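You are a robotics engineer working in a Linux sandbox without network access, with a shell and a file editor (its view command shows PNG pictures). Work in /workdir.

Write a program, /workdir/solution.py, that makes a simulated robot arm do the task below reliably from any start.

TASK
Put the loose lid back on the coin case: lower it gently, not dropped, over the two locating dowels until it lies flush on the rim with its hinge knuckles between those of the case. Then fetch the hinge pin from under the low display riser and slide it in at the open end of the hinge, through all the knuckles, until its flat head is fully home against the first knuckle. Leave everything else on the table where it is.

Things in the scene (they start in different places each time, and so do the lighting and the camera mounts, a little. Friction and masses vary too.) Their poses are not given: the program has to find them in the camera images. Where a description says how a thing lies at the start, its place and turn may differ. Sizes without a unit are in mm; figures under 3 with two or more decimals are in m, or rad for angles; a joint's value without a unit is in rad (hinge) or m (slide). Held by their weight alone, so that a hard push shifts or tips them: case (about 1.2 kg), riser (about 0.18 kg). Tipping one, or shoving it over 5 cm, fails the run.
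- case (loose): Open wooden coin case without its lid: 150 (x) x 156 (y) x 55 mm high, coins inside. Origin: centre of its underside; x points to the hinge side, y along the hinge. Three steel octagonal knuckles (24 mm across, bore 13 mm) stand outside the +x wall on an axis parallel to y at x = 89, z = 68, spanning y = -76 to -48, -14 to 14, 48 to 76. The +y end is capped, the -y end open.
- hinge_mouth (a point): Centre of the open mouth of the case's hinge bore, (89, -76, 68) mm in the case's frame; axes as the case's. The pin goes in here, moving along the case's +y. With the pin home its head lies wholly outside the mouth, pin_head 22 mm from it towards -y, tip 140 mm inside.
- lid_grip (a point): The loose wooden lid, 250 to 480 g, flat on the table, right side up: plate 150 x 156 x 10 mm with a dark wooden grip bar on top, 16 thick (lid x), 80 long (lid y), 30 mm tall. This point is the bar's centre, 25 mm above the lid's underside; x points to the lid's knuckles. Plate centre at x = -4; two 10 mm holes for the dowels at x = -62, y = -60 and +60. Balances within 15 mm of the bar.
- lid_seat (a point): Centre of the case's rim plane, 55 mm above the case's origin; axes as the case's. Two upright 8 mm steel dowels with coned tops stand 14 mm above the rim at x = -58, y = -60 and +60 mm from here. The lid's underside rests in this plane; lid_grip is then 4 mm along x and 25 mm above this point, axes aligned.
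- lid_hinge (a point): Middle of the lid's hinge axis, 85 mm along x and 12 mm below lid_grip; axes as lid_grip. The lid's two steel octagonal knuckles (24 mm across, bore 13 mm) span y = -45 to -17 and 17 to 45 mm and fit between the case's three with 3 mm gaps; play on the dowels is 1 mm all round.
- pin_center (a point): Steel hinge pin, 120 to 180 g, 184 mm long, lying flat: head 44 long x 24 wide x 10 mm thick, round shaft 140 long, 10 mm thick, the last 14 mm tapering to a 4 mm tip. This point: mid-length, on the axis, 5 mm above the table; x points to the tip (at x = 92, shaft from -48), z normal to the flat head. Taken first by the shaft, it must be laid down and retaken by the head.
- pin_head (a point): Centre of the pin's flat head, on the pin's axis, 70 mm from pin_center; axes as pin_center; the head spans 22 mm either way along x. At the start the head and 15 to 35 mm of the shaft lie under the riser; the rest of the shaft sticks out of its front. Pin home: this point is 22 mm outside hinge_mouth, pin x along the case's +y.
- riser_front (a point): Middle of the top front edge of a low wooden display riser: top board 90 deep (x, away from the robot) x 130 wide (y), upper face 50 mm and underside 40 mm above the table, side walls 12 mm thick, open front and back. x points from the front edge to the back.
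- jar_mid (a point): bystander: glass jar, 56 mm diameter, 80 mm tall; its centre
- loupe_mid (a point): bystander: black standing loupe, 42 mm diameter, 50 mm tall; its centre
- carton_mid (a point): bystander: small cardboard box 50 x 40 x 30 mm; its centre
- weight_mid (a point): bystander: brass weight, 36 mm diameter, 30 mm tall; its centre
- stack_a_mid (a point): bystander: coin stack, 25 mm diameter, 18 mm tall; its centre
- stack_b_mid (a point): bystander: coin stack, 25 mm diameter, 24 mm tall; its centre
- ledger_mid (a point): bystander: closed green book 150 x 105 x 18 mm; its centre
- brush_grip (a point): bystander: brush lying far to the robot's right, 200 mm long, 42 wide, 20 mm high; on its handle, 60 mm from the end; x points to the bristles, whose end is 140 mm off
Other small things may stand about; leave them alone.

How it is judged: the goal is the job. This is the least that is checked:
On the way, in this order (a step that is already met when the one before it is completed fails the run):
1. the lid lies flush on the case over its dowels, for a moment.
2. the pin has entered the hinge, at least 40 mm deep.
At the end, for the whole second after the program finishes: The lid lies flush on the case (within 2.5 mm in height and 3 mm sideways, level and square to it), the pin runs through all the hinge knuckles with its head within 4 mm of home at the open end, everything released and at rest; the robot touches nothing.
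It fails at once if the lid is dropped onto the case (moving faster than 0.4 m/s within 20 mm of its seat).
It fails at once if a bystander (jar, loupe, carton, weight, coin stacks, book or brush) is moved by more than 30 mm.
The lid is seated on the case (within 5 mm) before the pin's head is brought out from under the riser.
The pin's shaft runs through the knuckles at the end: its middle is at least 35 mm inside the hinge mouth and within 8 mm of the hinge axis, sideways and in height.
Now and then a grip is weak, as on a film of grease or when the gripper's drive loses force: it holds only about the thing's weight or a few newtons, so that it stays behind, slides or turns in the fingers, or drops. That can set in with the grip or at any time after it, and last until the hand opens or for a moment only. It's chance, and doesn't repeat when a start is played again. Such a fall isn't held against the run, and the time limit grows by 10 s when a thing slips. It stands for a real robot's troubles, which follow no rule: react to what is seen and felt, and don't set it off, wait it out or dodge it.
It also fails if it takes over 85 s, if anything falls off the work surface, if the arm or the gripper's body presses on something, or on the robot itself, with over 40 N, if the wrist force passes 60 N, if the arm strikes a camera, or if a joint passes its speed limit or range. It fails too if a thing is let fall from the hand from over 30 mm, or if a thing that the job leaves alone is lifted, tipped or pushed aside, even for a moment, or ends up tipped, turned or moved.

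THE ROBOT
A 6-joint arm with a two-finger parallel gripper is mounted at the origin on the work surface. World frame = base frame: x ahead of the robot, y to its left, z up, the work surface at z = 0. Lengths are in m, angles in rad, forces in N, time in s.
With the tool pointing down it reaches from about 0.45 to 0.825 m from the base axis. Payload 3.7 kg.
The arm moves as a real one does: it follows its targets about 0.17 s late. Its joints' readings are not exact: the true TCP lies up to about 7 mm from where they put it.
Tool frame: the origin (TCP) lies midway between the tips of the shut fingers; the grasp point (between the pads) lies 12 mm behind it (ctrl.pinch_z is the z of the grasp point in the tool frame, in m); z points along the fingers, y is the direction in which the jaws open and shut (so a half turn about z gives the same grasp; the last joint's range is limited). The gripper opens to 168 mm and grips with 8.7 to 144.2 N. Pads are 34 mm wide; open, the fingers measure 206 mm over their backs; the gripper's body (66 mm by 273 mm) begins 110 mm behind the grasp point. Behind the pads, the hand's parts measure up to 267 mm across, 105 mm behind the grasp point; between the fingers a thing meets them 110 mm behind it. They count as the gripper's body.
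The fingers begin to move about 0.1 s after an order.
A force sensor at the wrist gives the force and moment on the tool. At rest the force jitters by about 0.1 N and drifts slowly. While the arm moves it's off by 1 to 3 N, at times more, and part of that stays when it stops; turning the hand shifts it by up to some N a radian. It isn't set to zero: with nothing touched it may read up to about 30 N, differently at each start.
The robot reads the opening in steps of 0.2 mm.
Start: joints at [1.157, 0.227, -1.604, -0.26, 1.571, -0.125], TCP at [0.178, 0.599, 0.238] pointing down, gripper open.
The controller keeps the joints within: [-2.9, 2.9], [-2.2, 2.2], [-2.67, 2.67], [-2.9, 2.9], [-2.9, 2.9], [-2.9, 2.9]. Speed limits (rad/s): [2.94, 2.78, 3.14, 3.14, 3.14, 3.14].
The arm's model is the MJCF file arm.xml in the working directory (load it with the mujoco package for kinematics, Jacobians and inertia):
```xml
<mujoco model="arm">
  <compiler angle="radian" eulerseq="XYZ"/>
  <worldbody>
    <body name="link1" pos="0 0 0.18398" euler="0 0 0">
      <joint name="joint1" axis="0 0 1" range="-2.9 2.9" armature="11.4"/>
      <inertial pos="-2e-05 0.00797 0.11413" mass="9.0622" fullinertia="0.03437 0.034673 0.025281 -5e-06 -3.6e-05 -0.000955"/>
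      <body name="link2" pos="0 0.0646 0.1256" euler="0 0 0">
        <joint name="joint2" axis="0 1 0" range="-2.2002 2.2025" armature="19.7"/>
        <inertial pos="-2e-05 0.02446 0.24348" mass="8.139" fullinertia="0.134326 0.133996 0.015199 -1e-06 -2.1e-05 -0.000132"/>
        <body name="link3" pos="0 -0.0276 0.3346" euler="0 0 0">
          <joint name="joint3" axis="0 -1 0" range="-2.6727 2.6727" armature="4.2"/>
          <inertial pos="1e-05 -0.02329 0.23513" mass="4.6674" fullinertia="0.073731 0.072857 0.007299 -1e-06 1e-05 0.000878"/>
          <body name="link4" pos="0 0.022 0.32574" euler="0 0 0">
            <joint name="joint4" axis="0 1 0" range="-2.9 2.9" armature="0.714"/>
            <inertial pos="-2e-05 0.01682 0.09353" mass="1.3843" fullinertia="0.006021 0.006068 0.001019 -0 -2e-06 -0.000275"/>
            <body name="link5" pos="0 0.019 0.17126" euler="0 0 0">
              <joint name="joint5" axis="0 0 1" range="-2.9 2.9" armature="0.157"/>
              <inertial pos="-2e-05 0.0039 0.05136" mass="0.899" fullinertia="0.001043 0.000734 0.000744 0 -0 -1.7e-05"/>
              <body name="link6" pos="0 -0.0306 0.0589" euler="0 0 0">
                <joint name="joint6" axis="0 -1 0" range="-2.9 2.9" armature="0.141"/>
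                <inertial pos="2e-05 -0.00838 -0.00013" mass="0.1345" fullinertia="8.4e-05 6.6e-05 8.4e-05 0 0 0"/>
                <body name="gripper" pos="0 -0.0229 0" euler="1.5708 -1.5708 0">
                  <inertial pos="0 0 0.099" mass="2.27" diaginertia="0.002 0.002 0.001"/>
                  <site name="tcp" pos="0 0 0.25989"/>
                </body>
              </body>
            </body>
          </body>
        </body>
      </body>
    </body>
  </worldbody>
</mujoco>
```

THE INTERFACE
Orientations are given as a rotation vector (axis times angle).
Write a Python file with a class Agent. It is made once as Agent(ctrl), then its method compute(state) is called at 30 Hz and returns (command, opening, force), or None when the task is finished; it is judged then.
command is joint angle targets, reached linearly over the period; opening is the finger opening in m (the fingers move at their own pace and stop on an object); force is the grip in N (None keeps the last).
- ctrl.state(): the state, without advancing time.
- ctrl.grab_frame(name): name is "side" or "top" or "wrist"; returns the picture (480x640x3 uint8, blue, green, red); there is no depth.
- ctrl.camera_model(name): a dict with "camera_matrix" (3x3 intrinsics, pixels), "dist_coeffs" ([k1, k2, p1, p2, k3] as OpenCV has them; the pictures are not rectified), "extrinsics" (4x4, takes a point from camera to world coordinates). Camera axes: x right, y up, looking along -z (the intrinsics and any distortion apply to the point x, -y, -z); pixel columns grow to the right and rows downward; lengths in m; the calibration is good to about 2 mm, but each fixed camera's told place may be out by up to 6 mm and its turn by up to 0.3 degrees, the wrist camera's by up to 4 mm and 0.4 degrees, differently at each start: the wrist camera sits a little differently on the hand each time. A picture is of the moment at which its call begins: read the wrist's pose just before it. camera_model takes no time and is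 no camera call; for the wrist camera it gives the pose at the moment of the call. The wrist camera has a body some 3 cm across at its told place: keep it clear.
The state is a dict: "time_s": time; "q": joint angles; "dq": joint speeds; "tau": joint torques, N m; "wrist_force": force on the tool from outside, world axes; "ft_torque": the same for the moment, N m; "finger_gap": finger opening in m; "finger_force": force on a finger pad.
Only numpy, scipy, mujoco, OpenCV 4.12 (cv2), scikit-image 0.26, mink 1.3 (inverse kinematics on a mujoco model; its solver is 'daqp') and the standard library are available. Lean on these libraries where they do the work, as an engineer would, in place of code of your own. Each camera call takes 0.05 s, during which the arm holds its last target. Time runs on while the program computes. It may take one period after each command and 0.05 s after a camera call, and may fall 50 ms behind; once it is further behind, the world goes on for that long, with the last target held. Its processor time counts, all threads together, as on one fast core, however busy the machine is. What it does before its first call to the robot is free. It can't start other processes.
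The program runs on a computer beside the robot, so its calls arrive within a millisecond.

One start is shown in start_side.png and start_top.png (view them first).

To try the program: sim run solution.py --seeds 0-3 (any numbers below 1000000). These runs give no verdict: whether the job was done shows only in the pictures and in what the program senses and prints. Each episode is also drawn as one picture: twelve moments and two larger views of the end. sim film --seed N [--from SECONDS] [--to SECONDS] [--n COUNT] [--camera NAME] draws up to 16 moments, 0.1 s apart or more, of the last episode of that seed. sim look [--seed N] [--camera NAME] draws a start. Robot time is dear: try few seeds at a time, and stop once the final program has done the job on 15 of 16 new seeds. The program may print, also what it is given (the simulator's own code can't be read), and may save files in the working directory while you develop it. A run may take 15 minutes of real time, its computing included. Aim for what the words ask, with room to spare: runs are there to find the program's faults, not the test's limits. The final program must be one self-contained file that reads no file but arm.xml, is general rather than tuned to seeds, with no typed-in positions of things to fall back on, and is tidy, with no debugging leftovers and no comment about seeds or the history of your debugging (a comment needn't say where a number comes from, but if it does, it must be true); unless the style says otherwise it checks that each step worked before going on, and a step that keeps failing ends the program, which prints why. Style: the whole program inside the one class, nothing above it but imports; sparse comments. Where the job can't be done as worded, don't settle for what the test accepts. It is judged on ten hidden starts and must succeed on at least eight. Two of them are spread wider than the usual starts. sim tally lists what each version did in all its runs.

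View /workdir/start_side.png

View /workdir/start_top.png

```bash
cd /workdir; ls -la; cat arm.xml; sim --help; nproc; python -V
```

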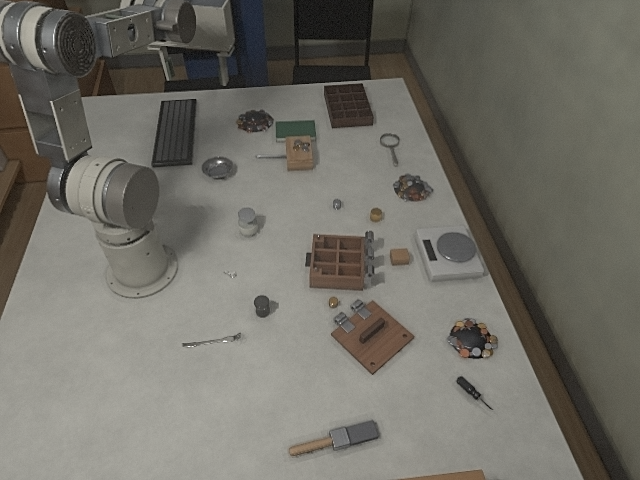

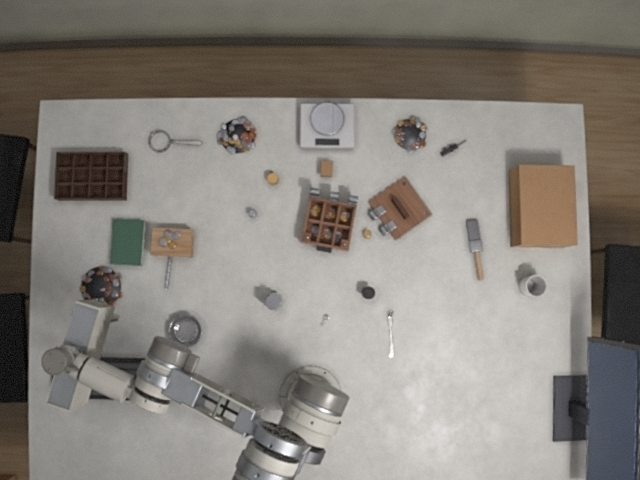

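```text
total 796
drwxr-xr-x  3 agent agent   4096 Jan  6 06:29 .
drwxr-xr-x 23 root  root    4096 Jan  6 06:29 ..
-rw-r--r--  1 agent agent   2089 Jan  1  1970 arm.xml
drwxr-xr-x  2 agent agent   4096 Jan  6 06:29 pics
-rw-r--r--  1 agent agent 404781 Jan  1  1970 start_side.png
-rw-r--r--  1 agent agent 390261 Jan  1  1970 start_top.png
<mujoco model="arm">
  <compiler angle="radian" eulerseq="XYZ"/>
  <worldbody>
    <body name="link1" pos="0 0 0.18398" euler="0 0 0">
      <joint name="joint1" axis="0 0 1" range="-2.9 2.9" armature="11.4"/>
      <inertial pos="-2e-05 0.00797 0.11413" mass="9.0622" fullinertia="0.03437 0.034673 0.025281 -5e-06 -3.6e-05 -0.000955"/>
      <body name="link2" pos="0 0.0646 0.1256" euler="0 0 0">
        <joint name="joint2" axis="0 1 0" range="-2.2002 2.2025" armature="19.7"/>
        <inertial pos="-2e-05 0.02446 0.24348" mass="8.139" fullinertia="0.134326 0.133996 0.015199 -1e-06 -2.1e-05 -0.000132"/>
        <body name="link3" pos="0 -0.0276 0.3346" euler="0 0 0">
          <joint name="joint3" axis="0 -1 0" range="-2.6727 2.6727" armature="4.2"/>
          <inertial pos="1e-05 -0.02329 0.23513" mass="4.6674" fullinertia="0.073731 0.072857 0.007299 -1e-06 1e-05 0.000878"/>
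          <body name="link4" pos="0 0.022 0.32574" euler="0 0 0">
            <joint name="joint4" axis="0 1 0" range="-2.9 2.9" armature="0.714"/>
            <inertial pos="-2e-05 0.01682 0.09353" mass="1.3843" fullinertia="0.006021 0.006068 0.001019 -0 -2e-06 -0.000275"/>
            <body name="link5" pos="0 0.019 0.17126" euler="0 0 0">
              <joint name="joint5" axis="0 0 1" range="-2.9 2.9" armature="0.157"/>
              <inertial pos="-2e-05 0.0039 0.05136" mass="0.899" fullinertia="0.001043 0.000734 0.000744 0 -0 -1.7e-05"/>
              <body name="link6" pos="0 -0.0306 0.0589" euler="0 0 0">
                <joint name="joint6" axis="0 -1 0" range="-2.9 2.9" armature="0.141"/>
                <inertial pos="2e-05 -0.00838 -0.00013" mass="0.1345" fullinertia="8.4e-05 6.6e-05 8.4e-05 0 0 0"/>
                <body name="gripper" pos="0 -0.0229 0" euler="1.5708 -1.5708 0">
                  <inertial pos="0 0 0.099" mass="2.27" diaginertia="0.002 0.002 0.001"/>
                  <site name="tcp" pos="0 0 0.25989"/>
                </body>
              </body>
            </body>
          </body>
        </body>
      </body>
    </body>
  </worldbody>
</mujoco>usage: sim [-h] {run,look,film,tally} ...

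positional arguments:
  {run,look,film,tally}

options:
  -h, --help            show this help message and exit
4
Python 3.13.15
```

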